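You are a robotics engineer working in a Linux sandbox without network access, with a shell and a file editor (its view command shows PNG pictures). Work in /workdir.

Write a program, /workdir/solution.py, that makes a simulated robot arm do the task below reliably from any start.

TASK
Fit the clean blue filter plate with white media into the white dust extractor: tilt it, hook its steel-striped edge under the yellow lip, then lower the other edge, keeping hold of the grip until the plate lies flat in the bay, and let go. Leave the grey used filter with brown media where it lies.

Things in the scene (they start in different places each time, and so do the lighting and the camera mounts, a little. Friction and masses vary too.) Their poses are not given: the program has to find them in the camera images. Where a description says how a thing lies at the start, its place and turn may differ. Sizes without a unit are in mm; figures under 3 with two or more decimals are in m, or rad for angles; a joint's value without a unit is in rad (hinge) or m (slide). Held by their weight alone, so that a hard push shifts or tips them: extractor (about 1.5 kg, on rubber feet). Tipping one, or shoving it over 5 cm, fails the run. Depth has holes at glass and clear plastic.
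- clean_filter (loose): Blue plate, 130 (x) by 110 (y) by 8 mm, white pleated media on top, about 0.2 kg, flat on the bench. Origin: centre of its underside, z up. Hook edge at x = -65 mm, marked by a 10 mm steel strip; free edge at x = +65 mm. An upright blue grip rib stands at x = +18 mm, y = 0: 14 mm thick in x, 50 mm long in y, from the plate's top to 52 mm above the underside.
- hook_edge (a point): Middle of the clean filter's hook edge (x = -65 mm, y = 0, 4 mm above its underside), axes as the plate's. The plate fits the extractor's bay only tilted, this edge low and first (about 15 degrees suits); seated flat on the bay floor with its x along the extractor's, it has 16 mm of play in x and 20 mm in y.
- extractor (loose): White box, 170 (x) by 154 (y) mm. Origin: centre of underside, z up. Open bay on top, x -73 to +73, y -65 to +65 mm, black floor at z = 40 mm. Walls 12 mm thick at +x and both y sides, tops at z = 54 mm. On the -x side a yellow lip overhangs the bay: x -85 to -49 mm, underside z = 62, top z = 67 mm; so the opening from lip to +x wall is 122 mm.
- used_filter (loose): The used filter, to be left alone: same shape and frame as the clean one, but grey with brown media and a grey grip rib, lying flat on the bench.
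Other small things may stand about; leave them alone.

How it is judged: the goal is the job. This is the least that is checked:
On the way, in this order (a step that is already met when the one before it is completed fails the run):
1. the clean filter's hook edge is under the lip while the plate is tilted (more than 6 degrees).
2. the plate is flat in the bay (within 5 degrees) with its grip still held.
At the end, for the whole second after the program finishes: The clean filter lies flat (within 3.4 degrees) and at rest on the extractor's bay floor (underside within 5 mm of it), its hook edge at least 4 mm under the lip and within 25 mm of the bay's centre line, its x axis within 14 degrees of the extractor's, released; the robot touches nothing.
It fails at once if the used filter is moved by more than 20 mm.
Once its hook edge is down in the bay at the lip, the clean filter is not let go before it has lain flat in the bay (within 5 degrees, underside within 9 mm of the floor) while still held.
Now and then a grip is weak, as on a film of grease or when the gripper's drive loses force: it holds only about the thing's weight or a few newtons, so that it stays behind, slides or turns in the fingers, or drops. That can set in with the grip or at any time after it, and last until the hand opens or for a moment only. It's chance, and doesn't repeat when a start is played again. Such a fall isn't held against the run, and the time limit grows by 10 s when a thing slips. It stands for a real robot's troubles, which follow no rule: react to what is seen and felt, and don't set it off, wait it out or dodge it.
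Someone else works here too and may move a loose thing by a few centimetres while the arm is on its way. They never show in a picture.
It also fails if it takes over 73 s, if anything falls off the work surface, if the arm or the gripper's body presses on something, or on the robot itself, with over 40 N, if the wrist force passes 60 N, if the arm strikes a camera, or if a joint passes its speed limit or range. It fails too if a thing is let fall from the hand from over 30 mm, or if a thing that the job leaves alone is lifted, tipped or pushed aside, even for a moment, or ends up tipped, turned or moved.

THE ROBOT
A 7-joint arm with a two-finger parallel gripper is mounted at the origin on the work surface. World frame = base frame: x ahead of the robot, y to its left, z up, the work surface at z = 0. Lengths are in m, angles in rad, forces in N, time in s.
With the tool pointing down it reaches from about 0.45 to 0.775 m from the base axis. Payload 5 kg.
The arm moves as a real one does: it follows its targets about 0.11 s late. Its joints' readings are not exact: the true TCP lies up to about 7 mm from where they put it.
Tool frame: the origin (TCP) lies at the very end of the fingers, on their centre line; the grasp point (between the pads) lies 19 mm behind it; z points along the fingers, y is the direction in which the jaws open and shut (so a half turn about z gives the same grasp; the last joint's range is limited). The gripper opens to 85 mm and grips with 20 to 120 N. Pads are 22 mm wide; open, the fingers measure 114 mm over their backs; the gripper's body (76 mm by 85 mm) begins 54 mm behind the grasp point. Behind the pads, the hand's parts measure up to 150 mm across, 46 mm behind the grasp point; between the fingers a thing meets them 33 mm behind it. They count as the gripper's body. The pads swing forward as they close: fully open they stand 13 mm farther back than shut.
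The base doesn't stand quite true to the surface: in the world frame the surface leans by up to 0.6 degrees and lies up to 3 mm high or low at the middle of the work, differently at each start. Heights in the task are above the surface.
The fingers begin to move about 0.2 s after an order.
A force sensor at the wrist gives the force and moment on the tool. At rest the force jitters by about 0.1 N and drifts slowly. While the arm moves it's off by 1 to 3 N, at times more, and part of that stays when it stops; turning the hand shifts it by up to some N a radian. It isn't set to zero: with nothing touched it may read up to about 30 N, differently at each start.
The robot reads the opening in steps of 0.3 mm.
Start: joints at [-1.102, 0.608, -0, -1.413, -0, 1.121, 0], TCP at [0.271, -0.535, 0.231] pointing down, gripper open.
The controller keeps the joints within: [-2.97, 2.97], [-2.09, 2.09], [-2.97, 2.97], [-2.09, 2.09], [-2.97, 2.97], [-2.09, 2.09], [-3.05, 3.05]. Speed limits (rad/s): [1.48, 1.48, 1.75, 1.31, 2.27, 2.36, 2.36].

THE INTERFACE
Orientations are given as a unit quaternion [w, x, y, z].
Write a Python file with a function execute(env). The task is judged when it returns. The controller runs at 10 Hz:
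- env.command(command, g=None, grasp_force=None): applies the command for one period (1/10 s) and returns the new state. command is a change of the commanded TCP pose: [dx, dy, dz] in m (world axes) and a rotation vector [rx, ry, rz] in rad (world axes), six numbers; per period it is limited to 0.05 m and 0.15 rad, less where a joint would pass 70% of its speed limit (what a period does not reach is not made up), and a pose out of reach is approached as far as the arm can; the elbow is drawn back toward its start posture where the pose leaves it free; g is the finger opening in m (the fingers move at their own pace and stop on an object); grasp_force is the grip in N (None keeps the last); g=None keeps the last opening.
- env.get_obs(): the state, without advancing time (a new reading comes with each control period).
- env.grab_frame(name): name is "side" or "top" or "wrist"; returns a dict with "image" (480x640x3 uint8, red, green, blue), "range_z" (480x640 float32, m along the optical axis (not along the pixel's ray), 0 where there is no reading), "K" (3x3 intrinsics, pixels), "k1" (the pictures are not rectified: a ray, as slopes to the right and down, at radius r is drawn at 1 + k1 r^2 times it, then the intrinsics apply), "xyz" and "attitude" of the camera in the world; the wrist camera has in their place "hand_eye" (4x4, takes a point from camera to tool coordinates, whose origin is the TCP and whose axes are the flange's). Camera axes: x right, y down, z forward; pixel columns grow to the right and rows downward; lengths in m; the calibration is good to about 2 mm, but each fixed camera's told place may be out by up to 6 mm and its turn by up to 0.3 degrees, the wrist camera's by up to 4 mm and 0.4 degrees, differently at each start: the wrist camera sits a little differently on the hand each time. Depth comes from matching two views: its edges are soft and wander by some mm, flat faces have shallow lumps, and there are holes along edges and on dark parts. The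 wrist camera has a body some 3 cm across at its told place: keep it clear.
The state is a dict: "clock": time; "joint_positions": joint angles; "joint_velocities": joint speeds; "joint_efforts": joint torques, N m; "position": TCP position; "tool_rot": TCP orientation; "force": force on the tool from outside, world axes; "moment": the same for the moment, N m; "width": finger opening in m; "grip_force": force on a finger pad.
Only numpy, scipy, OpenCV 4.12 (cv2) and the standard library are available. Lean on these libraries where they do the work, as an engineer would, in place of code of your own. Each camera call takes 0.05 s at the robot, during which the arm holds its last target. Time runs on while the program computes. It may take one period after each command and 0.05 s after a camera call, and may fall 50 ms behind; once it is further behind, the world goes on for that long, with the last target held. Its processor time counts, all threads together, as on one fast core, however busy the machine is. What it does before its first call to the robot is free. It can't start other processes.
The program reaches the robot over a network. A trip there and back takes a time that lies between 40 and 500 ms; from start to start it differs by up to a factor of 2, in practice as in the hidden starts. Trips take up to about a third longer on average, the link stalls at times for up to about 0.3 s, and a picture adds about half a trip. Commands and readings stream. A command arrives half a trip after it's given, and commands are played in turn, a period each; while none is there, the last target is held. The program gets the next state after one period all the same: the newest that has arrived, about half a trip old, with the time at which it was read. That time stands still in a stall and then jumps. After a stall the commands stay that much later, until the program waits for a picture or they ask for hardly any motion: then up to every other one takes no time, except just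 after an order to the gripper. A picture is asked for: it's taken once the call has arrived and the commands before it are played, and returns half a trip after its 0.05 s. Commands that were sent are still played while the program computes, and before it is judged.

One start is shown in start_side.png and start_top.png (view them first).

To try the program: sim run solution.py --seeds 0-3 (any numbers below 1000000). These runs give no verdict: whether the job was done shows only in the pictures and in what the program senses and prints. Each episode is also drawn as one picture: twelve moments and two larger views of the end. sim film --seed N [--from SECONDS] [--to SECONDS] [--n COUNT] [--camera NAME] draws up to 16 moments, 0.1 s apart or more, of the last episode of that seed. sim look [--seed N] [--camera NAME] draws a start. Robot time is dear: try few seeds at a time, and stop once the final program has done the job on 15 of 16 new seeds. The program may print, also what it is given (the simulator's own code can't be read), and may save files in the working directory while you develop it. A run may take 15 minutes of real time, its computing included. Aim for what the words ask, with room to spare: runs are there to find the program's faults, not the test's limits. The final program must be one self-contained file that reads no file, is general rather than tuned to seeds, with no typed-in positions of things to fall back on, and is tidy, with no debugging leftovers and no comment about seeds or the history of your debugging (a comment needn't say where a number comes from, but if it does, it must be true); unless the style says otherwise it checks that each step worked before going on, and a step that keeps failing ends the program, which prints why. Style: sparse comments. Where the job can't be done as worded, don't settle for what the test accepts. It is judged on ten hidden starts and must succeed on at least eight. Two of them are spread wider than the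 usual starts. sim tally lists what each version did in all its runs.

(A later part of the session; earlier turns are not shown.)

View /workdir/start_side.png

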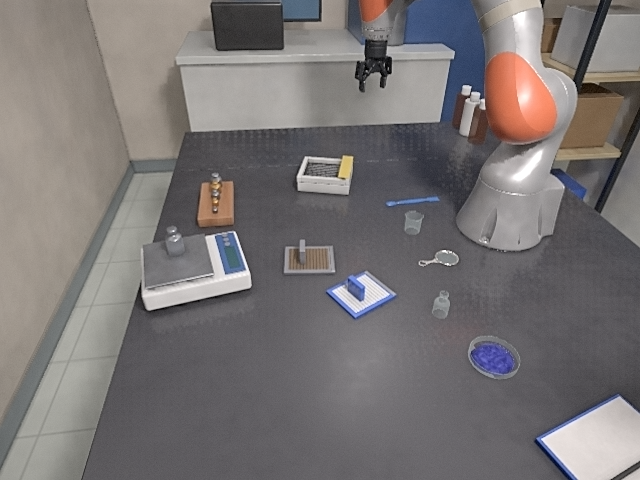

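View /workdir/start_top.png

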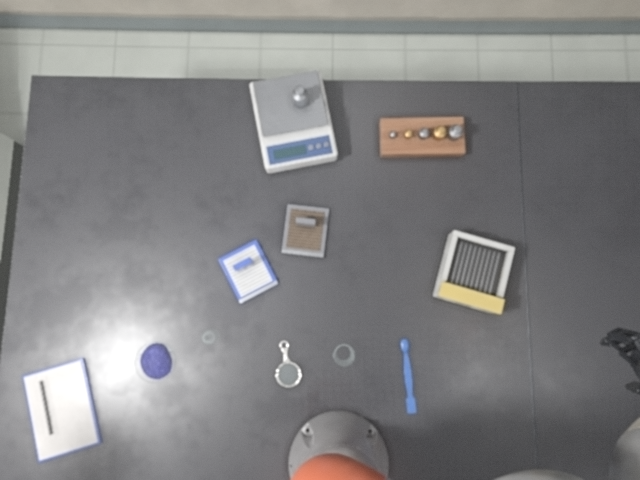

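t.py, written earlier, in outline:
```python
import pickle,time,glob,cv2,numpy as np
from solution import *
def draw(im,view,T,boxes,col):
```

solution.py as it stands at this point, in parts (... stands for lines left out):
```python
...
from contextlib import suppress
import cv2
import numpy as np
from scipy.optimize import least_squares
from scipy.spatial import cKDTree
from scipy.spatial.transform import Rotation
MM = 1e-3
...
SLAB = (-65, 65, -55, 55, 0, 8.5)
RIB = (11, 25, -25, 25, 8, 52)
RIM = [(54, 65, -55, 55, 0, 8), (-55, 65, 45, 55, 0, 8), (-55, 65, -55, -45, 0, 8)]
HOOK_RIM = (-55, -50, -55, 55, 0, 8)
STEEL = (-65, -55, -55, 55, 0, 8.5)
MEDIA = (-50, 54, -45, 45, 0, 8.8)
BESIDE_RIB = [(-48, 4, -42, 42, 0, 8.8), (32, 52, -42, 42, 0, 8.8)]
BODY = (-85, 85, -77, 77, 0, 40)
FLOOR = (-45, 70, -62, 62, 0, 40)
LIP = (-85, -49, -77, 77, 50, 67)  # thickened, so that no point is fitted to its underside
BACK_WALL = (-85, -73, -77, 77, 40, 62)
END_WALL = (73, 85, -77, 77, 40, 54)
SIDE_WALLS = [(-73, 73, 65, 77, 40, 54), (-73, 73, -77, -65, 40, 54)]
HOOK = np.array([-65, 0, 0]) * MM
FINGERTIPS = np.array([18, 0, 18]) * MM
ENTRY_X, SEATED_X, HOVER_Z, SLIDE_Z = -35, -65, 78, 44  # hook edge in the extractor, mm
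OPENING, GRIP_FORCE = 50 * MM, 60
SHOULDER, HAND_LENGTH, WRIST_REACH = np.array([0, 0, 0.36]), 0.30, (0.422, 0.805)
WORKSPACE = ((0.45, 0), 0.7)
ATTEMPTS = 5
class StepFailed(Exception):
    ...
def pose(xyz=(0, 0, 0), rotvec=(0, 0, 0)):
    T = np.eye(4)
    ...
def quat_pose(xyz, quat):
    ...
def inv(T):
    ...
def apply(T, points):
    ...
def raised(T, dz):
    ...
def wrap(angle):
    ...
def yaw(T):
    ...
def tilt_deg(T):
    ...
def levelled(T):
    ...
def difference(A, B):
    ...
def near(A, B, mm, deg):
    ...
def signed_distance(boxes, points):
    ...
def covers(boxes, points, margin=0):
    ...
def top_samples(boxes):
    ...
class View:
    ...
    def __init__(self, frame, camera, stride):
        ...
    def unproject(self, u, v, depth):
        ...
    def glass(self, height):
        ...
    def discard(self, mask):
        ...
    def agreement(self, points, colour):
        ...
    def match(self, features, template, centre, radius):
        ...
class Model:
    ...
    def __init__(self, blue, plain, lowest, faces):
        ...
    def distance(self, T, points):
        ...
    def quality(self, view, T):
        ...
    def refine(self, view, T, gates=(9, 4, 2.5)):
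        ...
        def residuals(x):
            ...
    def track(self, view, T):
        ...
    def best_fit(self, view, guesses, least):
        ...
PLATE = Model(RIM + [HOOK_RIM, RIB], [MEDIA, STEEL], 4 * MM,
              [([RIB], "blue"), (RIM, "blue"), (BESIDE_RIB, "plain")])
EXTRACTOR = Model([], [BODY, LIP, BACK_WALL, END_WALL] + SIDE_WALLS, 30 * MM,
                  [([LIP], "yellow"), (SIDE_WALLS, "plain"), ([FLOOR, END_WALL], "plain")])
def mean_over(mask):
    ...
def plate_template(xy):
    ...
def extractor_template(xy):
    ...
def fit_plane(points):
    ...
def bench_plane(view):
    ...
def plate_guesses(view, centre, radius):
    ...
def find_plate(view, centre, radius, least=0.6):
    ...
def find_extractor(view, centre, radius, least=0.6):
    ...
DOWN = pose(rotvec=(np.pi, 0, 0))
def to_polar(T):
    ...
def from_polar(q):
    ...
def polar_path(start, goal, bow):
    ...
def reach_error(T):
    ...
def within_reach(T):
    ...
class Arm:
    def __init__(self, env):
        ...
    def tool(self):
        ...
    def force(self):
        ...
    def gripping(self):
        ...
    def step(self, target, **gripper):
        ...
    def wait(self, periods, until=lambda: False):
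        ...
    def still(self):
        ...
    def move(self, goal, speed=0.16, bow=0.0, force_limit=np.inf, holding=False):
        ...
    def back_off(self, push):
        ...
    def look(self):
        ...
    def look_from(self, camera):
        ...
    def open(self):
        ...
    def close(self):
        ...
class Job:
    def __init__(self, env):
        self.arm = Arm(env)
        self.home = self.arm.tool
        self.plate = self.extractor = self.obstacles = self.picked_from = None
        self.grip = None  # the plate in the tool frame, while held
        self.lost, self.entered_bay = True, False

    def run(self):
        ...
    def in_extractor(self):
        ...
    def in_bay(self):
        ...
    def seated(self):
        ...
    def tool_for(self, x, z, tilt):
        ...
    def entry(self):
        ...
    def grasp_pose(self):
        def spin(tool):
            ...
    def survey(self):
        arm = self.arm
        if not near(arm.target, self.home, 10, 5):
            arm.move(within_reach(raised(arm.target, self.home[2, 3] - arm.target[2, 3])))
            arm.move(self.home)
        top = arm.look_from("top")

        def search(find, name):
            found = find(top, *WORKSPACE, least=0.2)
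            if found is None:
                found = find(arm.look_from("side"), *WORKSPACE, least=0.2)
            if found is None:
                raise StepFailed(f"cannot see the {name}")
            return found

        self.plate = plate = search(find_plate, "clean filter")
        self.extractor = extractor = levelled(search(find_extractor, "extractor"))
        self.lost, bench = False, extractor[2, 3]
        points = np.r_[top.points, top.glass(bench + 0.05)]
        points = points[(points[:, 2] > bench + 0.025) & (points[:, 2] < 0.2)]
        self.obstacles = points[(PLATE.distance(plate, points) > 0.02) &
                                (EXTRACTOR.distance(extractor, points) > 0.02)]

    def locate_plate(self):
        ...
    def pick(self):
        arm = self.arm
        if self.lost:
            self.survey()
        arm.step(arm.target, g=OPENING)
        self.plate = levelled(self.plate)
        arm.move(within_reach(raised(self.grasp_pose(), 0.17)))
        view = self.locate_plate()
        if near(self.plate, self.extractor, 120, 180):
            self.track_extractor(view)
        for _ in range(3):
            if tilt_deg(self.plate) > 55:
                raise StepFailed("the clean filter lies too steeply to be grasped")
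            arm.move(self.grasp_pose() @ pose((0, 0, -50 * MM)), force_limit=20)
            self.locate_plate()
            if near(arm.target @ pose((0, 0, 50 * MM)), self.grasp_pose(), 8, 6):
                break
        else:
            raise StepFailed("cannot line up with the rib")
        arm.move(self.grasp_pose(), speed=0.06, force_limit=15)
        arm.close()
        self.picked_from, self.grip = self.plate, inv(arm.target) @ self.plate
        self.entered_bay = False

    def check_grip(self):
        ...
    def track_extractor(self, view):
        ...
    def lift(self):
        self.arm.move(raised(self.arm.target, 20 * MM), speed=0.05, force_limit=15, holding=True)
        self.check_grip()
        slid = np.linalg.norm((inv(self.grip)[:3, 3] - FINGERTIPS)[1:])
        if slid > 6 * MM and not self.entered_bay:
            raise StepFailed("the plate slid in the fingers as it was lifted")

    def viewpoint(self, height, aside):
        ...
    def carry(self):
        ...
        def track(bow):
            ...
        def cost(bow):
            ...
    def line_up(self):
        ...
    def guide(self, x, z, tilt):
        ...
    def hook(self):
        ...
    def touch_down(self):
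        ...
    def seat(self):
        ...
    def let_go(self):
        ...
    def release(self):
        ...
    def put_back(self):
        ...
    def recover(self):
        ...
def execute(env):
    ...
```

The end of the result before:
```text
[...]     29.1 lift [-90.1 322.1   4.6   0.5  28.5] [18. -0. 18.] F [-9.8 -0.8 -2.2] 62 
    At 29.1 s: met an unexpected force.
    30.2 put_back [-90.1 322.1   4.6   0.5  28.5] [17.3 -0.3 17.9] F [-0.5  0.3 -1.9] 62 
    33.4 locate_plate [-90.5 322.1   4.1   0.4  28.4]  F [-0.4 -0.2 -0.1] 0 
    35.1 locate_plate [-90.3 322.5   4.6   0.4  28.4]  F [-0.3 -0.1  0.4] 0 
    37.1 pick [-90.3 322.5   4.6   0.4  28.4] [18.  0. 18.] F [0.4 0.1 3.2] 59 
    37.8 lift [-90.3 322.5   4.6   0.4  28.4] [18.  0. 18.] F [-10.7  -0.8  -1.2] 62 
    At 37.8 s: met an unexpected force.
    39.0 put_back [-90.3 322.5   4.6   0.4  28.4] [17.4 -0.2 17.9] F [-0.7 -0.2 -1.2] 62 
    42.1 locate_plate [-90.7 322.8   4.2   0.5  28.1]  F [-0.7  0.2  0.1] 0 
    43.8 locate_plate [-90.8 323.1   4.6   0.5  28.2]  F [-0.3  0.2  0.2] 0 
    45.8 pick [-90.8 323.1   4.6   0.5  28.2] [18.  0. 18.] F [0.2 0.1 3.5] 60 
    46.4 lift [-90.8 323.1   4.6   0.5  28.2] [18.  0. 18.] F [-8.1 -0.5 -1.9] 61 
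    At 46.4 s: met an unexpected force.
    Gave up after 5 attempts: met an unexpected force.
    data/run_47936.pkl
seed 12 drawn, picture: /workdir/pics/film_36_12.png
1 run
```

```bash
cd /workdir; sim film --seed 12 --from 19.2 --to 20.7 --n 8 --camera wrist
```

View /workdir/pics/film_36_12.png

```text
picture: /workdir/pics/part_1_12.png
```

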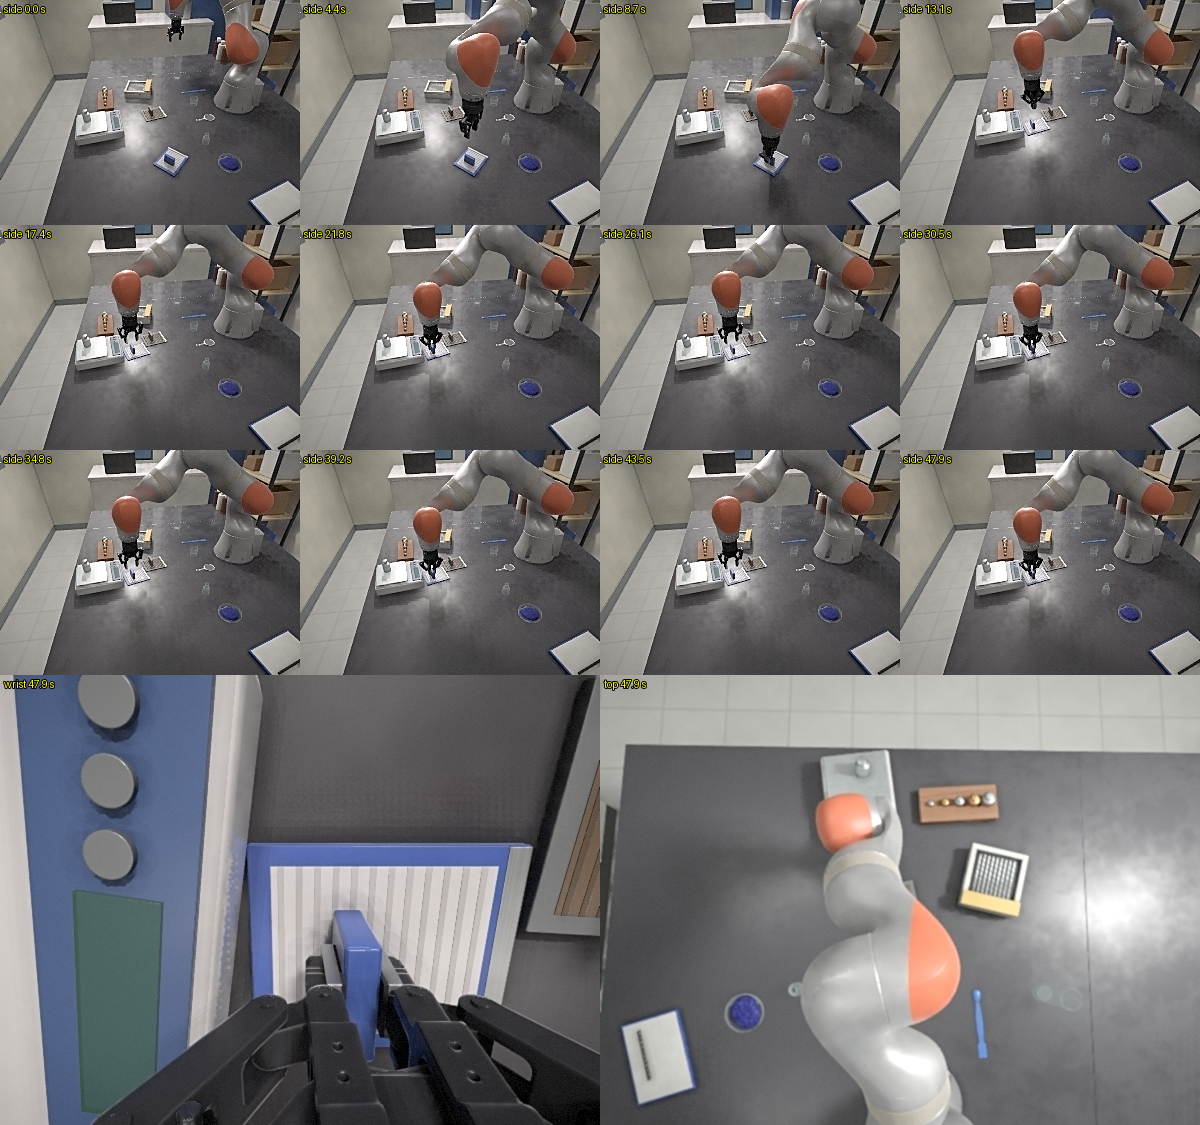

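```bash
cd /workdir; python3 - <<'E'
s=open('solution.py').read()
def rep(a,b):
    global s
    assert s.count(a)==1,a
    s=s.replace(a,b)
rep('''# Motion
''','''def way_out(view, plate):
    """A short step away from whatever crowds the plate's edges, or None if it lies free."""
    p = apply(inv(plate), view.points)
    p = p[(p[:, 2] > 5 * MM) & (p[:, 2] < 55 * MM) & ~covers([SLAB], p, -8)]

    def crowding(step):
        return covers([SLAB], p - step, 6).sum()

    steps = [7 * MM * np.array([np.cos(a), np.sin(a), 0.3]) for a in np.arange(8) * np.pi / 4]
    best = min(steps, key=crowding)
    return plate[:3, :3] @ best if crowding(best) < crowding(0) - 15 else None


# Motion
''')
rep('''            self.locate_plate()
            if near(arm.target @''','''            view = self.locate_plate()
            if near(arm.target @''')
rep('''        self.entered_bay = False

    def check''','''        self.entered_bay, self.sidestep = False, way_out(view, self.plate)

    def check''')
rep("self.obstacles = self.picked_from = None","self.obstacles = self.picked_from = self.sidestep = None")
rep('''        self.arm.move(raised(self.arm.target, 20 * MM), speed=0.05, force_limit=15, holding=True)
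''','''        arm = self.arm
        if self.sidestep is not None:
            arm.move(pose(self.sidestep) @ arm.target, speed=0.02, force_limit=20, holding=True)
            self.sidestep = None
        arm.move(raised(arm.target, 20 * MM), speed=0.05, force_limit=20, holding=True)
''')
open('solution.py','w').write(s)
E
cat > t9.py <<'E'
from t import *
for fn in sorted(glob.glob('data/run_*')):
    out=[]
    for f,c,st in pickle.load(open(fn,'rb'))[1:-1]:
        T=c@inv(f['hand_eye'])
        if T[2,3]>.135: continue
        v=View(f,c,st);P=find_plate(v,T[:3,3],.15)
        if abs((inv(P)@T)[2,3]-.068)<.005:
            v.discard(PLATE.distance(P,v.points)<.003);w=way_out(v,P);out.append(None if w is None else (w*1e3).round(1).tolist())
    print(fn,out)
E
python3 t9.py
(cat solution.py dbg.txt; sed "s/k.get('bow',0)/0/" inj.txt; echo "WHEN,FRAC=3,.45") > dev.py; sim run dev.py --seeds 12
```

```text
data/run_137200.pkl [None, None]
data/run_17301.pkl [None]
data/run_22838.pkl [None]
data/run_2442.pkl [None, None, [6.6, 1.4, 2.8]]
data/run_32612.pkl [None]
data/run_39238.pkl [None, None]
data/run_4541.pkl [None, None]
data/run_47936.pkl [None, None, [3.3, 6.2, 2.1], [3.3, 6.2, 2.1]]
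data/run_55038.pkl [None]
data/run_60749.pkl [None, None, None]
data/run_88560.pkl [None]
seed 12: ran (56.27 s, 2.58 s of it while the program computed)
  peaks (forces smoothed over 0.04 s; joint_speed as a share of its limit): {'wrist_N': 33.47, 'joint_speed': 0.51}
  printed:
    0.0 survey [-263.8  534.9   -2.3    0.8   58.3]  F [0. 0. 0.] 0 
    4.7 locate_plate [-261.9  525.7    2.3    0.6   58.7]  F [-0.4  0.1 -0. ] 0 
    6.4 locate_plate [-262.5  525.9    2.8    0.6   58.3]  F [0.  0.2 0.3] 0 
    8.4 pick [-262.5  525.9    2.8    0.6   58.3] [18. -0. 18.] F [0.3 0.3 3.2] 60 
    9.6 lift [-262.3  527.    22.5    0.5   58. ] [16.9  0.  18. ] F [-0.2 -0.2 -1.2] 59 
    INJECTED DROP
    13.2 carry [-262.3  527.    22.5    0.5   58. ] [16.9  0.  18. ] F [-0.3  0.3 -0.2] 0 
    At 13.2 s: the plate slipped out of the fingers.
    16.0 locate_plate [-89.8 322.4   4.    0.5  27.8]  F [-0.7  0.3 -0.1] 0 
    17.9 locate_plate [-90.2 322.2   4.7   0.5  28.2]  F [-0.4 -0.1  0.3] 0 
    19.9 pick [-90.2 322.2   4.7   0.5  28.2] [18.  0. 18.] F [0.3 0.5 3.2] 60 
    21.0 lift [-90.2 322.2   4.7   0.5  28.2] [18.  0. 18.] F [-20.6  -8.    4.3] 71 
    At 21.0 s: met an unexpected force.
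    22.2 put_back [-90.2 322.2   4.7   0.5  28.2] [16.9 -1.  18.2] F [-0.4  0.3 -1.4] 63 
    25.4 locate_plate [-89.7 321.4   4.1   0.5  29.4]  F [-0.5  0.1 -0.2] 0 
    27.0 locate_plate [-90.1 321.5   4.6   0.4  29. ]  F [-0.6  0.3  0.2] 0 
    29.1 pick [-90.1 321.5   4.6   0.4  29. ] [18. -0. 18.] F [0.4 0.5 3.5] 59 
    30.2 lift [-90.1 321.5   4.6   0.4  29. ] [18. -0. 18.] F [-11.   -1.6   3.2] 72 
    At 30.2 s: met an unexpected force.
    31.4 put_back [-90.1 321.5   4.6   0.4  29. ] [17.3 -0.8 18.3] F [-0.7 -0.  -1.2] 62 
    34.5 locate_plate [-89.8 321.1   4.2   0.4  29.7]  F [-0.6  0.2 -0.1] 0 
    36.2 locate_plate [-89.9 321.3   4.6   0.5  29.7]  F [-0.5  0.   0.2] 0 
    38.3 pick [-89.9 321.3   4.6   0.5  29.7] [18. -0. 18.] F [0.3 0.1 3.3] 59 
    39.5 lift [-91.7 322.9  24.8   1.   28.9] [17.5 -0.6 18. ] F [-9.7 -1.3 -4.4] 62 
    41.6 carry [-91.7 322.9  24.8   1.   28.9] [17.5 -0.6 18. ] F [-1.7 -2.9  0.2] 62 
    42.1 track_extractor [-50.2  19.7 112.6   0.2   1.5] [17.1 -0.5 18. ] F [-0.6  0.3 -1.4] 62 [1.0, 1.0, 1.0, 1.0, 1.0, 1.0]
    43.9 track_extractor [-34.9  -1.5  78.2  15.1   0.2] [17.  -0.5 18. ] F [-0.2  0.3 -1.2] 62 [1.0, 1.0, 1.0, 1.0, 1.0, 1.0]
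    46.1 track_extractor [-34.9  -0.5  43.8  14.9  -0.5] [17.1 -0.5 18. ] F [-0.4  0.1 -1.3] 62 [1.0, 1.0, 0.95, 1.0, 1.0, 1.0]
    48.2 track_extractor [-65.7  -0.4  43.7  15.1   0. ] [17.7 -0.4 18. ] F [-0.3  0.  -1.3] 62 [1.0, 1.0, 0.98, 1.0, 1.0, 1.0]
    50.4 track_extractor [-66.1  -0.2  42.8   0.1   0.5] [17.6 -0.5 18. ] F [-0.5  0.3 -1.6] 62 [1.0, 1.0, 0.9, 1.0, 1.0, 1.0]
    52.1 touch_down [-66.1  -0.2  42.8   0.1   0.5] [17.6 -0.5 18. ] F [-1.5  0.5  1.3] 63 
    52.6 track_extractor [-64.8  -0.3  39.9   0.    0.2] [17.4 -0.5 18. ] F [-4.   1.1  8.5] 64 [1.0, 1.0, 0.8, 1.0, 1.0, 1.0]
    54.7 locate_plate [-64.7  -0.5  39.8   0.    0.4]  F [-0.5  0.   0. ] 0 
    Seated: hook edge at x -64.7, y -0.5, z 39.8 mm, tilt 0.0, turn 0.4 degrees.
    data/run_47936.pkl
seed 12 drawn, picture: /workdir/pics/film_37_12.png
1 run
```

```bash
cd /workdir; cat > t10.py <<'E'
from t import *
f,c,st=pickle.load(open('data/run_47936.pkl','rb'))[5];T=c@inv(f['hand_eye'])
v=View(f,c,st);P=find_plate(v,T[:3,3],.15);v.discard(PLATE.distance(P,v.points)<.003);print(way_out(v,P),np.degrees(yaw(P)))
p=apply(inv(P),v.points)*1e3;p=p[(p[:,2]>5)&(p[:,2]<55)]
im=np.zeros((480,640,3),'u1')
for x,y,z in p: cv2.circle(im,(int(320-2*x),int(240+2*y)),1,(255,int(z*4.6),int(z*4.6)),-1)
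cv2.rectangle(im,(190,130),(450,350),(0,0,255))
cv2.imwrite('m.png',np.hstack([f['image'][...,::-1],im]))
E
python3 t10.py
```

View /workdir/m.png

```text
[0.   0.01 0.  ] 16.42000629354601
```

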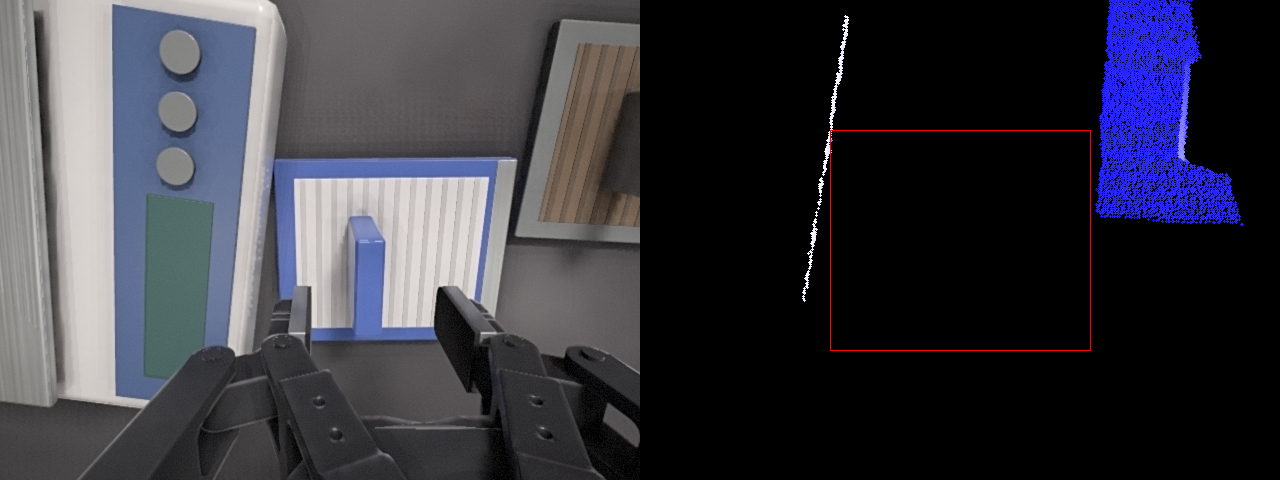

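```bash
cd /workdir; python3 - <<'E'
s=open('solution.py').read()
a=s.index("    p = p[(p[:, 2] > 5 * MM) & (p[:, 2] < 55");b=s.index("\n\n# Motion")
s=s[:a]+'''    p = p[(p[:, 2] > 5 * MM) & (p[:, 2] < 85 * MM) & covers([SLAB], p, 15) & ~covers([SLAB], p, -4)]
    if len(p) < 20:
        return None

    def clearance(step):
        gaps = (np.abs(p - step)[:, :2] - MM * np.array([SLAB[1], SLAB[3]])).max(1)
        return np.sort(gaps)[:15].mean()

    best = max((length * MM * np.array([np.cos(a), np.sin(a), 0.3])
                for length in (3, 6) for a in np.arange(12) * np.pi / 6), key=clearance)
    return plate[:3, :3] @ best if clearance(0) < min(3 * MM, clearance(best)) else None
'''+s[b:]
open('solution.py','w').write(s)
E
python3 t9.py
(cat solution.py dbg.txt; sed "s/k.get('bow',0)/0/" inj.txt; echo "WHEN,FRAC=3,.45") > dev.py; sim run dev.py --seeds 12 | grep -v track_; sed -n '/^class Arm/,$p' solution.py
```

```text
data/run_137200.pkl [None, None]
data/run_17301.pkl [None]
data/run_22838.pkl [None]
data/run_2442.pkl [None, None, [5.7, 1.2, 2.4]]
data/run_32612.pkl [None]
data/run_39238.pkl [None, None]
data/run_4541.pkl [None, None]
data/run_47936.pkl [None, [-2.2, 2.1, 0.9], [-2.2, 2.0, 0.9], [-2.9, 0.6, 0.9]]
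data/run_55038.pkl [None]
data/run_60749.pkl [None, None, None]
data/run_88560.pkl [None]
seed 12: ran (38.31 s, 1.87 s of it while the program computed)
  peaks (forces smoothed over 0.04 s; joint_speed as a share of its limit): {'wrist_N': 9.37, 'joint_speed': 0.51}
  printed:
    0.0 survey [-263.8  534.9   -2.3    0.8   58.3]  F [0. 0. 0.] 0 
    4.7 locate_plate [-262.   525.8    2.3    0.6   58.5]  F [-0.3  0.2 -0.1] 0 
    6.4 locate_plate [-262.4  526.     2.8    0.6   58.3]  F [-0.1  0.2  0.4] 0 
    8.4 pick [-262.4  526.     2.8    0.6   58.3] [18.  0. 18.] F [0.2 0.3 3.1] 59 
    9.7 lift [-262.3  526.8   22.6    0.5   58.2] [17.2 -0.1 18. ] F [-0.3 -0.2 -1.4] 59 
    INJECTED DROP
    13.2 carry [-262.3  526.8   22.6    0.5   58.2] [17.2 -0.1 18. ] F [-0.3  0.3  0. ] 0 
    At 13.2 s: the plate slipped out of the fingers.
    16.0 locate_plate [-89.4 322.2   4.1   0.6  28.3]  F [-0.7  0.2 -0.1] 0 
    17.9 locate_plate [-90.  322.7   4.6   0.5  27.8]  F [-0.4 -0.1  0.3] 0 
    19.9 pick [-90.  322.7   4.6   0.5  27.8] [18.  0. 18.] F [0.5 0.5 3.2] 59 
    21.5 lift [-92.6 323.4  25.3   0.5  27.6] [17.4 -0.1 17.9] F [-0.4  0.  -1.5] 59 
    23.6 carry [-92.6 323.4  25.3   0.5  27.6] [17.4 -0.1 17.9] F [ 1.1 -2.4 -1.7] 59 
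    34.1 touch_down [-66.1  -0.2  42.8   0.    0.8] [17.4 -0.2 17.9] F [-1.3  0.5  2.1] 59 
    36.8 locate_plate [-65.    0.2  39.8   0.1  -0.5]  F [-0.4  0.1  0.1] 0 
    Seated: hook edge at x -65.0, y 0.2, z 39.8 mm, tilt 0.1, turn -0.5 degrees.
    data/run_47936.pkl
seed 12 drawn, picture: /workdir/pics/film_38_12.png
1 run
class Arm:
    def __init__(self, env):
        self.env, self.state = env, env.get_obs()
        self.target = self.tool

    @property
    def tool(self):
        return quat_pose(self.state["position"], self.state["tool_rot"])

    @property
    def force(self):
        return np.array(self.state["force"])

    @property
    def gripping(self):
        return 8 * MM < self.state["width"] < 22 * MM

    def step(self, target, **gripper):
        self.state = self.env.command(difference(self.target, target), **gripper)
        self.target = target

    def wait(self, periods, until=lambda: False):
        for _ in range(periods):
            if until():
                break
            self.step(self.target)
        return until()

    def still(self):
        return np.abs(self.state["joint_velocities"]).max() < 0.03

    def move(self, goal, speed=0.16, bow=0.0, force_limit=np.inf, holding=False):
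        path = polar_path(self.target, goal, bow)
        d = np.diff(path, axis=0).T
        clock = np.r_[0, np.cumsum(1e-6 + np.max([
            np.abs(d[0]) / min(0.55, 3.5 * speed), np.hypot(d[1], d[2]) / speed,
            np.maximum(np.abs(d[3]), np.abs(d[0] - d[3])) / 0.9,
            np.hypot(d[4], d[5]) / min(0.4, 8 * speed)], axis=0))]
        rest = self.force
        for phase in np.linspace(0, np.pi, int(10 * clock[-1]) + 4)[1:]:
            t = clock[-1] * (1 - np.cos(phase)) / 2
            self.step(from_polar([np.interp(t, clock, column) for column in path.T]))
            if holding and not self.gripping:
                raise StepFailed("the plate slipped out of the fingers")
            if np.linalg.norm(self.force - rest) > force_limit:
                self.back_off(self.force - rest)
                raise StepFailed("met an unexpected force")

    def back_off(self, push):
        start = to_polar(self.target)
        goal = to_polar(pose(2 * MM * push / np.linalg.norm(push)) @ self.tool)
        for q in np.linspace(start, goal, 3)[1:]:
            self.step(from_polar(q))

    def look(self):
        self.wait(3)
        for _ in range(3):
            frame = self.env.grab_frame("wrist")
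            self.state = self.env.get_obs()
            if self.still():
                break
            self.wait(2)
        # The controller drops motion that it cannot make within a period.
        if not near(self.tool, self.target, 2, 0.7):
            self.target = self.tool
        return View(frame, self.tool @ frame["hand_eye"], 2)

    def look_from(self, camera):
        frame = self.env.grab_frame(camera)
        return View(frame, quat_pose(frame["xyz"], frame["attitude"]), 1)

    def open(self):
        self.step(self.target, g=OPENING)
        if not self.wait(25, lambda: self.state["width"] > OPENING - 5 * MM):
            raise StepFailed("the gripper did not open")

    def close(self):
        self.step(self.target, g=0.0, grasp_force=GRIP_FORCE)
        self.wait(25, lambda: self.state["width"] < 17 * MM)
        self.wait(2)
        if not self.gripping:
            raise StepFailed("the fingers did not close on the rib")


# The job

class Job:
    def __init__(self, env):
        self.arm = Arm(env)
        self.home = self.arm.tool
        self.plate = self.extractor = self.obstacles = self.picked_from = self.sidestep = None
        self.grip = None  # the plate in the tool frame, while held
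        self.lost, self.entered_bay = True, False

    def run(self):
        for _ in range(ATTEMPTS):
            try:
                self.recover()
                if self.grip is None:
                    self.pick()
                if self.in_bay():
                    self.track_extractor(self.check_grip())
                else:
                    self.lift()
                    self.carry()
                    self.line_up()
                self.hook()
                self.seat()
                self.release()
                print("Seated: hook edge at x {:.1f}, y {:.1f}, z {:.1f} mm, "
                      "tilt {:.1f}, turn {:.1f} degrees.".format(*self.in_extractor()))
                return
            except StepFailed as error:
                reason = error
                print(f"At {self.arm.state['clock']:.1f} s: {reason}.")
        print(f"Gave up after {ATTEMPTS} attempts: {reason}.")

    def in_extractor(self):
        """The hook edge's underside (mm) and the plate's tilt and turn (degrees)."""
        T = inv(self.extractor) @ self.plate
        return (*apply(T, HOOK) / MM, tilt_deg(T), np.degrees(yaw(T)))

    def in_bay(self):
        x, y, z, _, turn = self.in_extractor()
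        return -80 < x < -20 and abs(y) < 15 and 33 < z < 52 and abs(turn) < 15

    def seated(self):
        x, _, z, tilt, _ = self.in_extractor()
        return self.in_bay() and x < -55 and z < 43 and tilt < 2.5

    def tool_for(self, x, z, tilt):
        """The tool pose that puts the held plate's hook edge at x, z (mm) in the extractor."""
        hook = pose((x * MM, 0, z * MM), (0, -np.radians(tilt), 0))
        return self.extractor @ hook @ pose(-HOOK) @ inv(self.grip)

    def entry(self):
        """Hook depth and tilt, both eased where the wrist would come too near the base."""
        for tilt in range(15, 8, -1):
            if reach_error(self.tool_for(SEATED_X, SLIDE_Z, tilt)) >= 0:
                return SEATED_X, tilt
        return SEATED_X + 6, tilt

    def grasp_pose(self):
        def spin(tool):
            a, b = (to_polar(T @ tool)[3] for T in (self.plate, self.extractor))
            return abs(a - b) + 0.3 * abs(a) + 20 * max(abs(a), abs(b), 2.3)

        options = [pose(FINGERTIPS, (0, 0, side * np.pi / 2)) @ DOWN for side in (-1, 1)]
        return self.plate @ min(options, key=spin)

    def survey(self):
        arm = self.arm
        if not near(arm.target, self.home, 10, 5):
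            arm.move(within_reach(raised(arm.target, self.home[2, 3] - arm.target[2, 3])))
            arm.move(self.home)
        top = arm.look_from("top")

        def search(find, name):
            found = find(top, *WORKSPACE, least=0.2)
            if found is None:
                found = find(arm.look_from("side"), *WORKSPACE, least=0.2)
            if found is None:
                raise StepFailed(f"cannot see the {name}")
            return found

        self.plate = plate = search(find_plate, "clean filter")
        self.extractor = extractor = levelled(search(find_extractor, "extractor"))
        self.lost, bench = False, extractor[2, 3]
        points = np.r_[top.points, top.glass(bench + 0.05)]
        points = points[(points[:, 2] > bench + 0.025) & (points[:, 2] < 0.2)]
        self.obstacles = points[(PLATE.distance(plate, points) > 0.02) &
                                (EXTRACTOR.distance(extractor, points) > 0.02)]

    def locate_plate(self):
        view = self.arm.look()
        self.plate = find_plate(view, self.plate[:3, 3], radius=0.25)
        if self.plate is None:
            self.lost = True
            raise StepFailed("the wrist camera cannot see the clean filter")
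        view.discard(PLATE.distance(self.plate, view.points) < 3 * MM)
        return view

    def pick(self):
        arm = self.arm
        if self.lost:
            self.survey()
        arm.step(arm.target, g=OPENING)
        self.plate = levelled(self.plate)
        arm.move(within_reach(raised(self.grasp_pose(), 0.17)))
        view = self.locate_plate()
        if near(self.plate, self.extractor, 120, 180):
            self.track_extractor(view)
        for _ in range(3):
            if tilt_deg(self.plate) > 55:
                raise StepFailed("the clean filter lies too steeply to be grasped")
            arm.move(self.grasp_pose() @ pose((0, 0, -50 * MM)), force_limit=20)
            view = self.locate_plate()
            if near(arm.target @ pose((0, 0, 50 * MM)), self.grasp_pose(), 8, 6):
                break
        else:
            raise StepFailed("cannot line up with the rib")
        arm.move(self.grasp_pose(), speed=0.06, force_limit=15)
        arm.close()
        self.picked_from, self.grip = self.plate, inv(arm.target) @ self.plate
        self.entered_bay, self.sidestep = False, way_out(view, self.plate)

    def check_grip(self):
        """Measures the plate in the hand and returns the view without it."""
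        view = self.arm.look()
        expected = self.arm.tool @ self.grip
        plate = PLATE.track(view, expected)
        if plate is None:
            plate = find_plate(view, expected[:3, 3], radius=0.13, least=0.5)
        if plate is None or not self.arm.gripping:
            raise StepFailed("the plate is not seen in the hand")
        self.plate, self.grip = plate, inv(self.arm.tool) @ plate
        view.discard(PLATE.distance(plate, view.points) < 3 * MM)
        return view

    def track_extractor(self, view):
        found = EXTRACTOR.track(view, self.extractor)
        if found is None:
            found = find_extractor(view, self.extractor[:3, 3], radius=0.18)
        if found is not None:
            self.extractor = found
        return found is not None

    def lift(self):
        arm = self.arm
        if self.sidestep is not None:
            arm.move(pose(self.sidestep) @ arm.target, speed=0.02, force_limit=20, holding=True)
            self.sidestep = None
        arm.move(raised(arm.target, 20 * MM), speed=0.05, force_limit=20, holding=True)
        self.check_grip()
        slid = np.linalg.norm((inv(self.grip)[:3, 3] - FINGERTIPS)[1:])
        if slid > 6 * MM and not self.entered_bay:
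            raise StepFailed("the plate slid in the fingers as it was lifted")

    def viewpoint(self, height, aside):
        """Over the extractor, drawn aside so that the camera sees past the plate."""
        return within_reach(self.tool_for(-55, height, 0) @ pose((-aside * MM, 0, 0)))

    def carry(self):
        arm, goal = self.arm, self.viewpoint(120, 15)
        tree = cKDTree(self.obstacles[:, :2])
        start = within_reach(raised(arm.target, max(goal[2, 3] - arm.target[2, 3], 0)))

        def track(bow):
            return np.array([from_polar(q) for q in polar_path(start, goal, bow)[::2]])

        def cost(bow):
            poses = track(bow)
            overflown = np.maximum(0.15 - tree.query(poses[:, :2, 3])[0], 0).mean()
            return overflown + 0.08 * abs(bow) + 10 * max(abs(reach_error(T)) for T in poses)

        bow = min(np.linspace(-0.16, 0.16, 9), key=cost)
        below = cKDTree(track(bow)[:, :2, 3]).query(self.obstacles[:, :2])[0] < 0.12
        extra = max(self.obstacles[below, 2].max(initial=0) + 0.05 - goal[2, 3], 0)
        arm.move(raised(start, extra), holding=True)
        arm.move(raised(goal, extra), bow=bow, holding=True)

    def line_up(self):
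        arm = self.arm
        for _ in range(5):
            found = self.track_extractor(self.check_grip())
            above = self.tool_for(ENTRY_X, HOVER_Z, self.entry()[1])
            if found and near(arm.target, above, 4, 2):
                return
            goal = above if found else self.viewpoint(190, 60)
            if near(arm.target, goal, 4, 2):
                break
            arm.move(goal, speed=0.08, force_limit=15, holding=True)
        self.lost = True
        raise StepFailed("cannot line up with the extractor")

    def guide(self, x, z, tilt):
        self.arm.move(self.tool_for(x, z, tilt), speed=0.025, force_limit=12, holding=True)
        self.track_extractor(self.check_grip())

    def hook(self):
        self.entered_bay = True
        depth, tilt = self.entry()
        self.guide(np.clip(self.in_extractor()[0], depth, ENTRY_X), SLIDE_Z, tilt)
        self.guide(depth, SLIDE_Z, tilt)
        x, _, _, tilt, _ = self.in_extractor()
        if not (self.in_bay() and x < depth + 4 and tilt > 7):
            raise StepFailed("the hook edge did not get under the lip")

    def touch_down(self):
        """The contact is stiff, so the target never runs far ahead of the readings."""
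        arm, rest = self.arm, self.arm.force[2]
        for _ in range(35):
            if arm.force[2] - rest > 2:
                return
            lead = arm.tool[2, 3] - arm.target[2, 3]
            arm.step(raised(arm.target, -np.clip(0.4 * MM - lead, 0, 0.15 * MM)))

    def seat(self):
        self.guide(SEATED_X, FLOOR[5] + 3, 0)
        self.arm.move(self.tool_for(SEATED_X, FLOOR[5] + 1.2, 0), speed=0.02, force_limit=12,
                      holding=True)
        self.touch_down()
        self.track_extractor(self.check_grip())
        if not self.seated():
            raise StepFailed("the plate does not lie flat in the bay")

    def let_go(self):
        self.arm.open()
        self.grip = None
        self.arm.move(self.arm.target @ pose((0, 0, -50 * MM)), speed=0.08)

    def release(self):
        self.let_go()
        self.locate_plate()
        if not self.seated():
            raise StepFailed("the plate did not stay seated")

    def put_back(self):
        arm, goal = self.arm, self.picked_from @ inv(self.grip)
        above = within_reach(raised(goal, max(arm.target[2, 3] - goal[2, 3], 0)))
        arm.move(above, force_limit=15, holding=True)
        arm.move(raised(goal, 3 * MM), speed=0.06, force_limit=12, holding=True)
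        self.plate = self.picked_from

    def recover(self):
        """After a failed step: keeps a plate that has entered the bay, else frees the hand."""
        arm = self.arm
        if self.grip is not None and arm.gripping:
            if self.entered_bay:
                return
            with suppress(StepFailed):
                self.check_grip()
            self.put_back()
        elif self.grip is not None:
            self.plate = levelled(arm.tool @ self.grip)
            self.plate[2, 3] = self.extractor[2, 3] + 0.04
        if not near(arm.target, self.home, 10, 5):
            self.let_go()


def execute(env):
    cv2.setNumThreads(1)
    Job(env).run()
```

```bash
cd /workdir; python3 - <<'E'
s=open('solution.py').read()
a='''        def spin(tool):
            a, b = (to_polar(T @ tool)[3] for T in (self.plate, self.extractor))
            return abs(a - b) + 0.3 * abs(a) + 20 * max(abs(a), abs(b), 2.3)
'''
assert a in s
s=s.replace(a,'''        """Of the two grasps across the rib, the one that suits the last joint better."""
        def spin(tool):
            now, pick, place = (to_polar(T)[3] for T in
                                (self.arm.target, self.plate @ tool, self.extractor @ tool))
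            return abs(place - pick) + 0.3 * abs(pick - now) + 20 * max(abs(pick), abs(place), 2.3)
''')
open('solution.py','w').write(s)
E
sim run solution.py --seeds 100-107
```

```text
seed 100: ran (30.09 s, 1.79 s of it while the program computed)
  peaks (forces smoothed over 0.04 s; joint_speed as a share of its limit): {'wrist_N': 9.93, 'joint_speed': 0.41}
  printed:
    Seated: hook edge at x -65.9, y -0.6, z 39.7 mm, tilt 0.1, turn 0.4 degrees.
seed 101: ran (27.24 s, 1.32 s of it while the program computed)
  peaks (forces smoothed over 0.04 s; joint_speed as a share of its limit): {'wrist_N': 11.11, 'joint_speed': 0.52}
  printed:
    Seated: hook edge at x -65.4, y -0.9, z 40.4 mm, tilt 0.1, turn 0.5 degrees.
seed 102: ran (27.91 s, 1.81 s of it while the program computed)
  peaks (forces smoothed over 0.04 s; joint_speed as a share of its limit): {'wrist_N': 8.36, 'joint_speed': 0.44}; upsets: ['clean_filter was moved 26 mm at 3.5 s']
  printed:
    Seated: hook edge at x -65.9, y 2.0, z 39.5 mm, tilt 0.1, turn 0.0 degrees.
seed 103: ran (29.79 s, 1.25 s of it while the program computed)
  peaks (forces smoothed over 0.04 s; joint_speed as a share of its limit): {'wrist_N': 8.76, 'joint_speed': 0.43}; upsets: ['clean_filter was moved 18 mm at 2.8 s']
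  printed:
    Seated: hook edge at x -65.5, y 0.2, z 39.7 mm, tilt 0.0, turn 0.0 degrees.
seed 104: ran (28.26 s, 1.67 s of it while the program computed)
  peaks (forces smoothed over 0.04 s; joint_speed as a share of its limit): {'wrist_N': 8.82, 'joint_speed': 0.47}
  printed:
    Seated: hook edge at x -64.5, y -0.9, z 39.7 mm, tilt 0.0, turn 0.3 degrees.
seed 105: ran (26.99 s, 1.73 s of it while the program computed)
  peaks (forces smoothed over 0.04 s; joint_speed as a share of its limit): {'wrist_N': 8.16, 'joint_speed': 0.51}; upsets: ['clean_filter was moved 29 mm at 3.8 s']
  printed:
    Seated: hook edge at x -65.8, y -1.0, z 40.0 mm, tilt 0.0, turn 0.3 degrees.
seed 106: ran (27.12 s, 1.43 s of it while the program computed)
  peaks (forces smoothed over 0.04 s; joint_speed as a share of its limit): {'wrist_N': 6.55, 'joint_speed': 0.58}
  printed:
    Seated: hook edge at x -65.4, y -0.2, z 39.5 mm, tilt 0.1, turn 0.3 degrees.
seed 107: ran (29.77 s, 2.02 s of it while the program computed)
  peaks (forces smoothed over 0.04 s; joint_speed as a share of its limit): {'wrist_N': 9.33, 'joint_speed': 0.53}
  printed:
    Seated: hook edge at x -65.2, y 0.6, z 40.0 mm, tilt 0.1, turn 0.1 degrees.
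seed 100 drawn, picture: /workdir/pics/film_46_100.png
seed 101 drawn, picture: /workdir/pics/film_46_101.png
seed 102 drawn, picture: /workdir/pics/film_46_102.png
seed 103 drawn, picture: /workdir/pics/film_46_103.png
seed 104 drawn, picture: /workdir/pics/film_46_104.png
seed 105 drawn, picture: /workdir/pics/film_46_105.png
seed 106 drawn, picture: /workdir/pics/film_46_106.png
seed 107 drawn, picture: /workdir/pics/film_46_107.png
8 run
```

```bash
cd /workdir; sim run solution.py --seeds 108-115 | grep -v drawn; python3 - <<'E'
import cv2,glob,numpy as np
I=[cv2.imread(sorted(glob.glob(f'pics/film_*_{s}.png'))[-1]) for s in range(100,116)]
A=[np.hstack([i[:225,:300],i[450:675,900:],cv2.resize(i[675:,:600],(300,225),interpolation=cv2.INTER_AREA)]) for i in I]
cv2.imwrite('m.png',np.vstack([np.hstack(A[k:k+2]) for k in range(0,16,2)]))
E
```

View /workdir/m.png

```text
seed 108: ran (31.46 s, 1.32 s of it while the program computed)
  peaks (forces smoothed over 0.04 s; joint_speed as a share of its limit): {'wrist_N': 13.69, 'joint_speed': 0.45}; upsets: ['clean_filter was moved 27 mm at 3.9 s']
  printed:
    Seated: hook edge at x -65.8, y -0.4, z 40.1 mm, tilt 0.0, turn 0.1 degrees.
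seed 109: ran (28.03 s, 1.26 s of it while the program computed)
  peaks (forces smoothed over 0.04 s; joint_speed as a share of its limit): {'wrist_N': 8.02, 'joint_speed': 0.39}
  printed:
    Seated: hook edge at x -65.7, y -0.3, z 40.0 mm, tilt 0.0, turn 0.0 degrees.
seed 110: ran (26.57 s, 1.24 s of it while the program computed)
  peaks (forces smoothed over 0.04 s; joint_speed as a share of its limit): {'wrist_N': 7.65, 'joint_speed': 0.57}
  printed:
    Seated: hook edge at x -66.0, y 0.2, z 40.0 mm, tilt 0.0, turn -0.5 degrees.
seed 111: ran (39.14 s, 2.08 s of it while the program computed)
  peaks (forces smoothed over 0.04 s; joint_speed as a share of its limit): {'wrist_N': 16.47, 'joint_speed': 0.39}
  printed:
    At 10.3 s: the plate slid in the fingers as it was lifted.
    Seated: hook edge at x -66.1, y 0.1, z 39.8 mm, tilt 0.1, turn -0.1 degrees.
seed 112: ran (27.96 s, 1.43 s of it while the program computed)
  peaks (forces smoothed over 0.04 s; joint_speed as a share of its limit): {'wrist_N': 12.65, 'joint_speed': 0.45}
  printed:
    Seated: hook edge at x -65.3, y -0.4, z 39.8 mm, tilt 0.1, turn 0.2 degrees.
seed 113: ran (29.42 s, 1.61 s of it while the program computed)
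  peaks (forces smoothed over 0.04 s; joint_speed as a share of its limit): {'wrist_N': 6.9, 'joint_speed': 0.52}
  printed:
    Seated: hook edge at x -65.0, y -0.2, z 40.0 mm, tilt 0.0, turn 0.4 degrees.
seed 114: ran (40.22 s, 1.62 s of it while the program computed)
  peaks (forces smoothed over 0.04 s; joint_speed as a share of its limit): {'wrist_N': 12.89, 'joint_speed': 0.36}
  printed:
    At 10.6 s: the plate slid in the fingers as it was lifted.
    Seated: hook edge at x -65.8, y -0.3, z 39.8 mm, tilt 0.1, turn 0.0 degrees.
seed 115: ran (26.55 s, 1.57 s of it while the program computed)
  peaks (forces smoothed over 0.04 s; joint_speed as a share of its limit): {'wrist_N': 9.9, 'joint_speed': 0.49}
  printed:
    Seated: hook edge at x -66.0, y 1.7, z 40.2 mm, tilt 0.1, turn 0.1 degrees.
8 run
```

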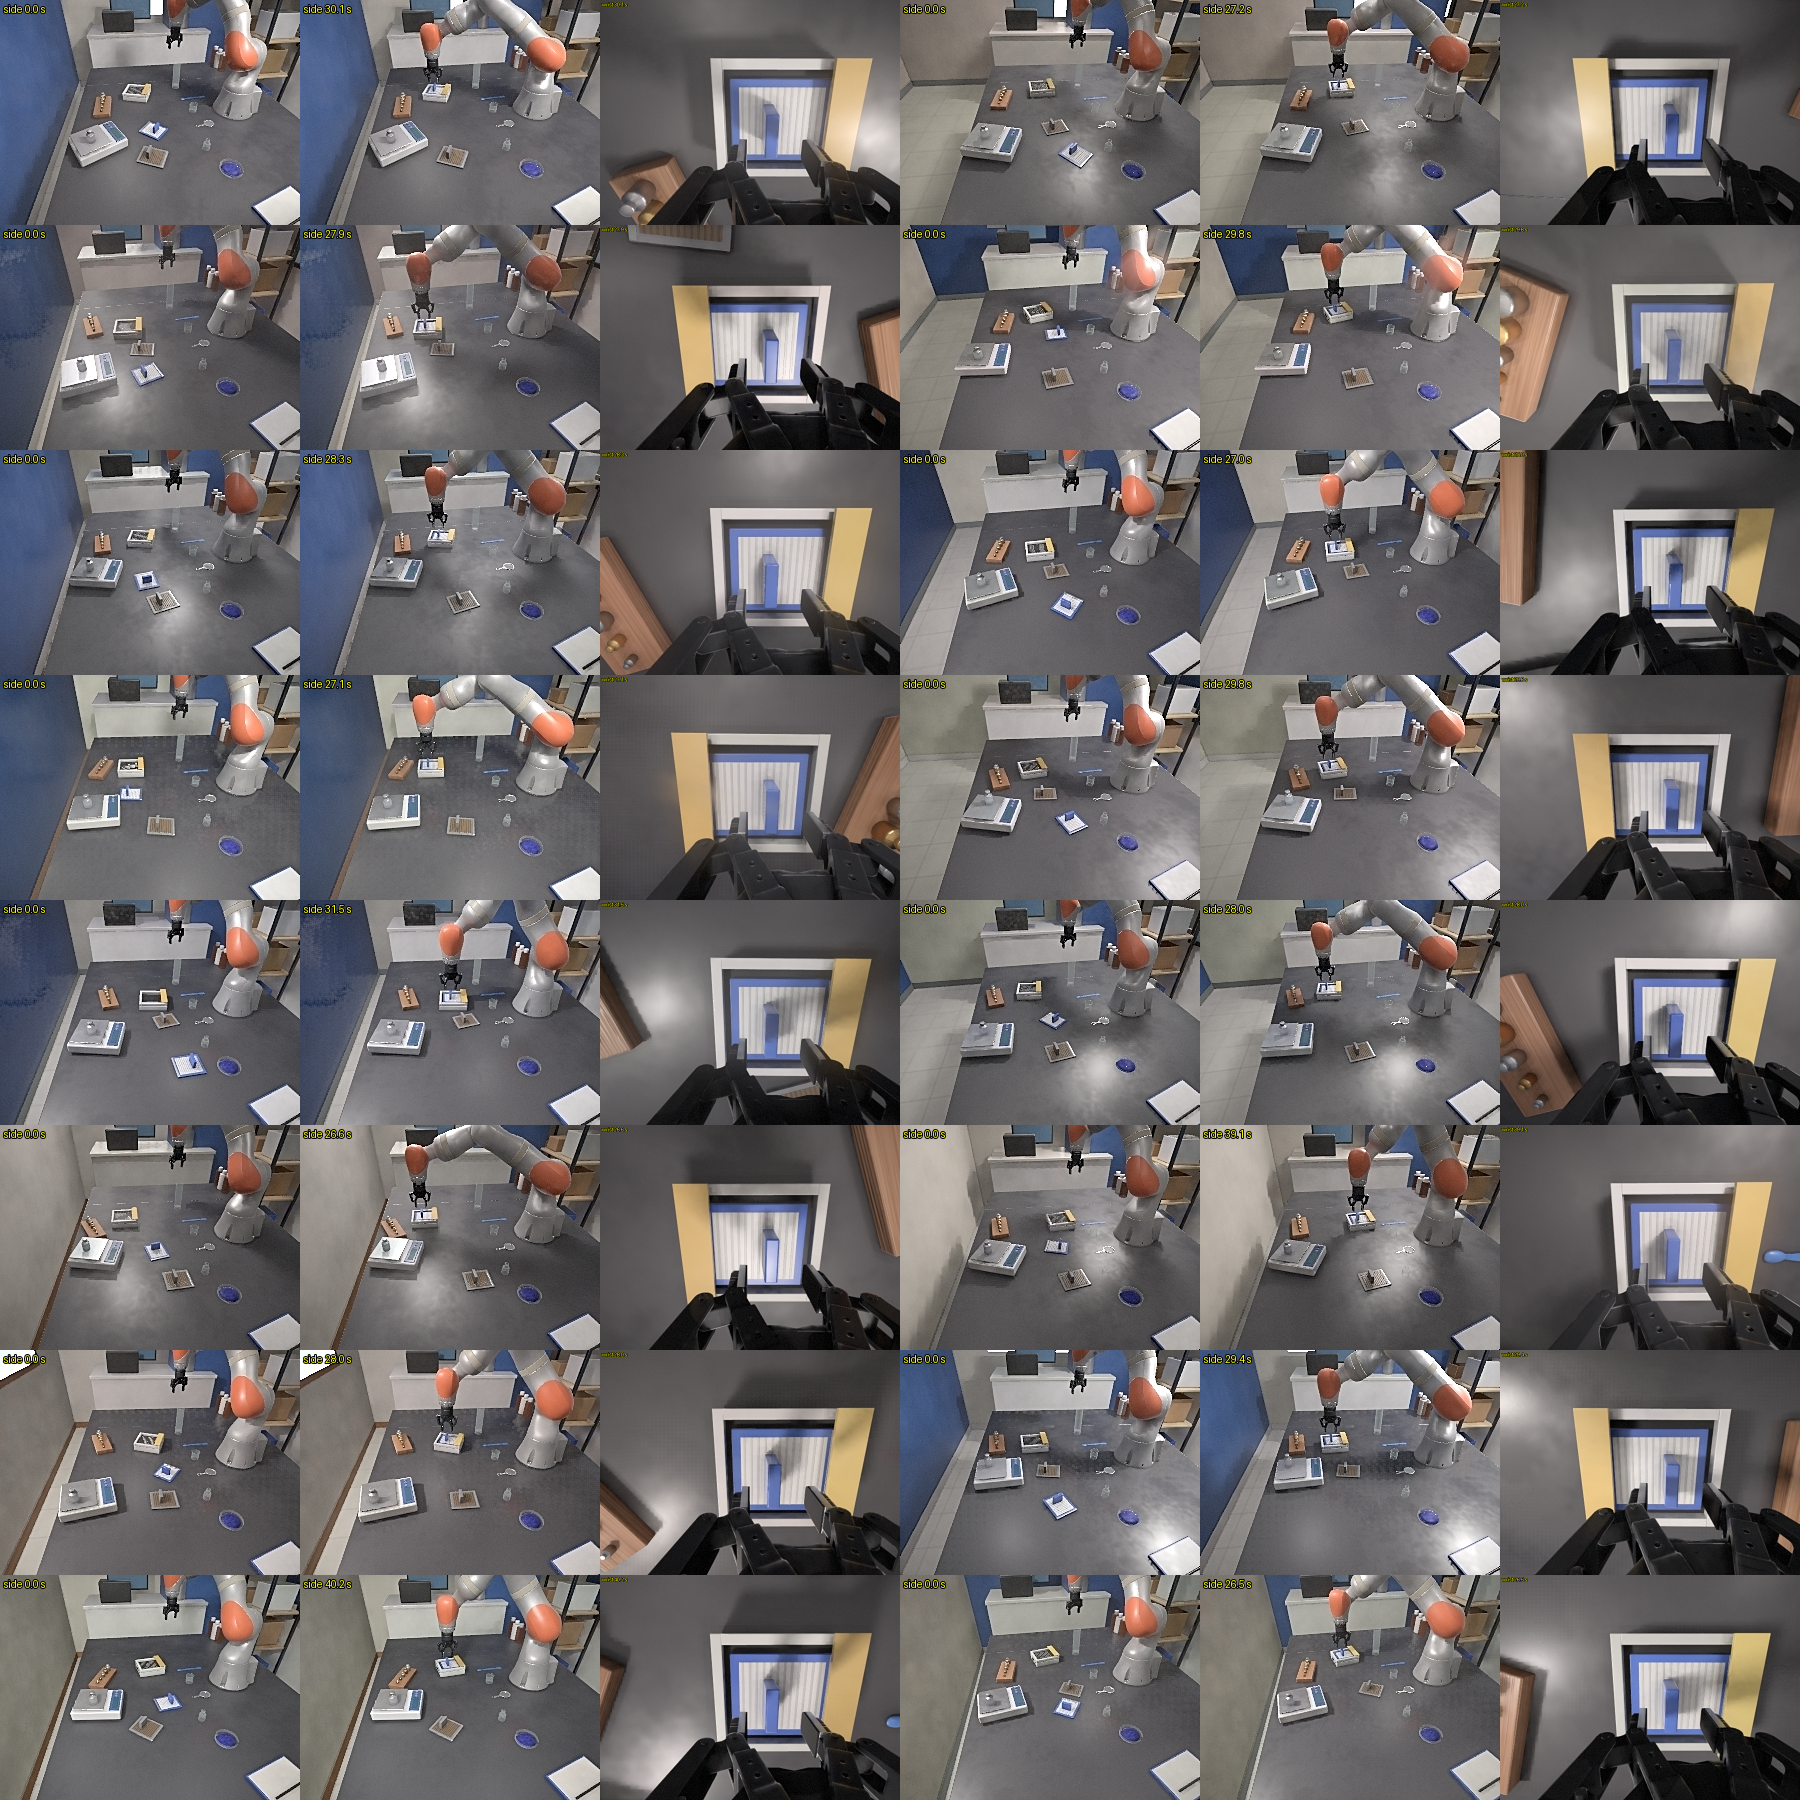

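```bash
cd /workdir; sim tally; grep -n "#\|pickle\|seed\|^import\|^from" solution.py; rm -rf t.py t[0-9]*.py v.py probe.py dev.py dbg.txt inj.txt m.png m2.png data __pycache__; ls
```

```text
versions 1-1: 2 runs
version 2, probe.py: 1 runs, on seeds 1; peak wrist force 8 N, highest fall 0 mm, largest shift of a thing to be left alone 0 mm
version 3, dev.py: 3 runs, on seeds 1-3; peak wrist force 13 N, highest fall 0 mm, largest shift of a thing to be left alone 0 mm
version 4, dev.py: 5 runs, on seeds 6-7,12,44,57; peak wrist force 32 N, highest fall 0 mm, largest shift of a thing to be left alone 0 mm
version 5, dev.py: 1 runs, on seeds 10; peak wrist force 12 N, highest fall 90 mm, largest shift of a thing to be left alone 0 mm
version 6, dev.py: 1 runs, on seeds 4; peak wrist force 9 N, highest fall 43 mm, largest shift of a thing to be left alone 0 mm
version 7, dev.py: 1 runs, on seeds 8; peak wrist force 6 N, highest fall 100 mm, largest shift of a thing to be left alone 0 mm
version 8, probe.py: 20 runs, on seeds 15-34; peak wrist force 0 N, highest fall 0 mm, largest shift of a thing to be left alone 0 mm
version 9, dev.py: 1 runs, on seeds 8; peak wrist force 13 N, highest fall 4 mm, largest shift of a thing to be left alone 0 mm
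version 10, dev.py: 1 runs, on seeds 12; peak wrist force 22 N, highest fall 76 mm, largest shift of a thing to be left alone 0 mm
version 11, dev.py: 1 runs, on seeds 12; peak wrist force 34 N, highest fall 87 mm, largest shift of a thing to be left alone 0 mm
version 12, dev.py: 1 runs, on seeds 12; peak wrist force 9 N, highest fall 77 mm, largest shift of a thing to be left alone 0 mm
version 13, solution.py as it stands: 16 runs, on seeds 100-115; peak wrist force 16 N, highest fall 0 mm, largest shift of a thing to be left alone 0 mm
2:from contextlib import suppress
4:import cv2
5:import numpy as np
6:from scipy.optimize import least_squares
7:from scipy.spatial import cKDTree
8:from scipy.spatial.transform import Rotation
12:# Boxes in mm: x0, x1, y0, y1, z0, z1.
22:LIP = (-85, -49, -77, 77, 50, 67)  # thickened, so that no point is fitted to its underside
29:ENTRY_X, SEATED_X, HOVER_Z, SLIDE_Z = -35, -65, 78, 44  # hook edge in the extractor, mm
40:# Geometry
112:# Perception
315:# Motion
414:        # The controller drops motion that it cannot make within a period.
436:# The job
443:        self.grip = None  # the plate in the tool frame, while held
pics
solution.py
start_side.png
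start_top.png
```

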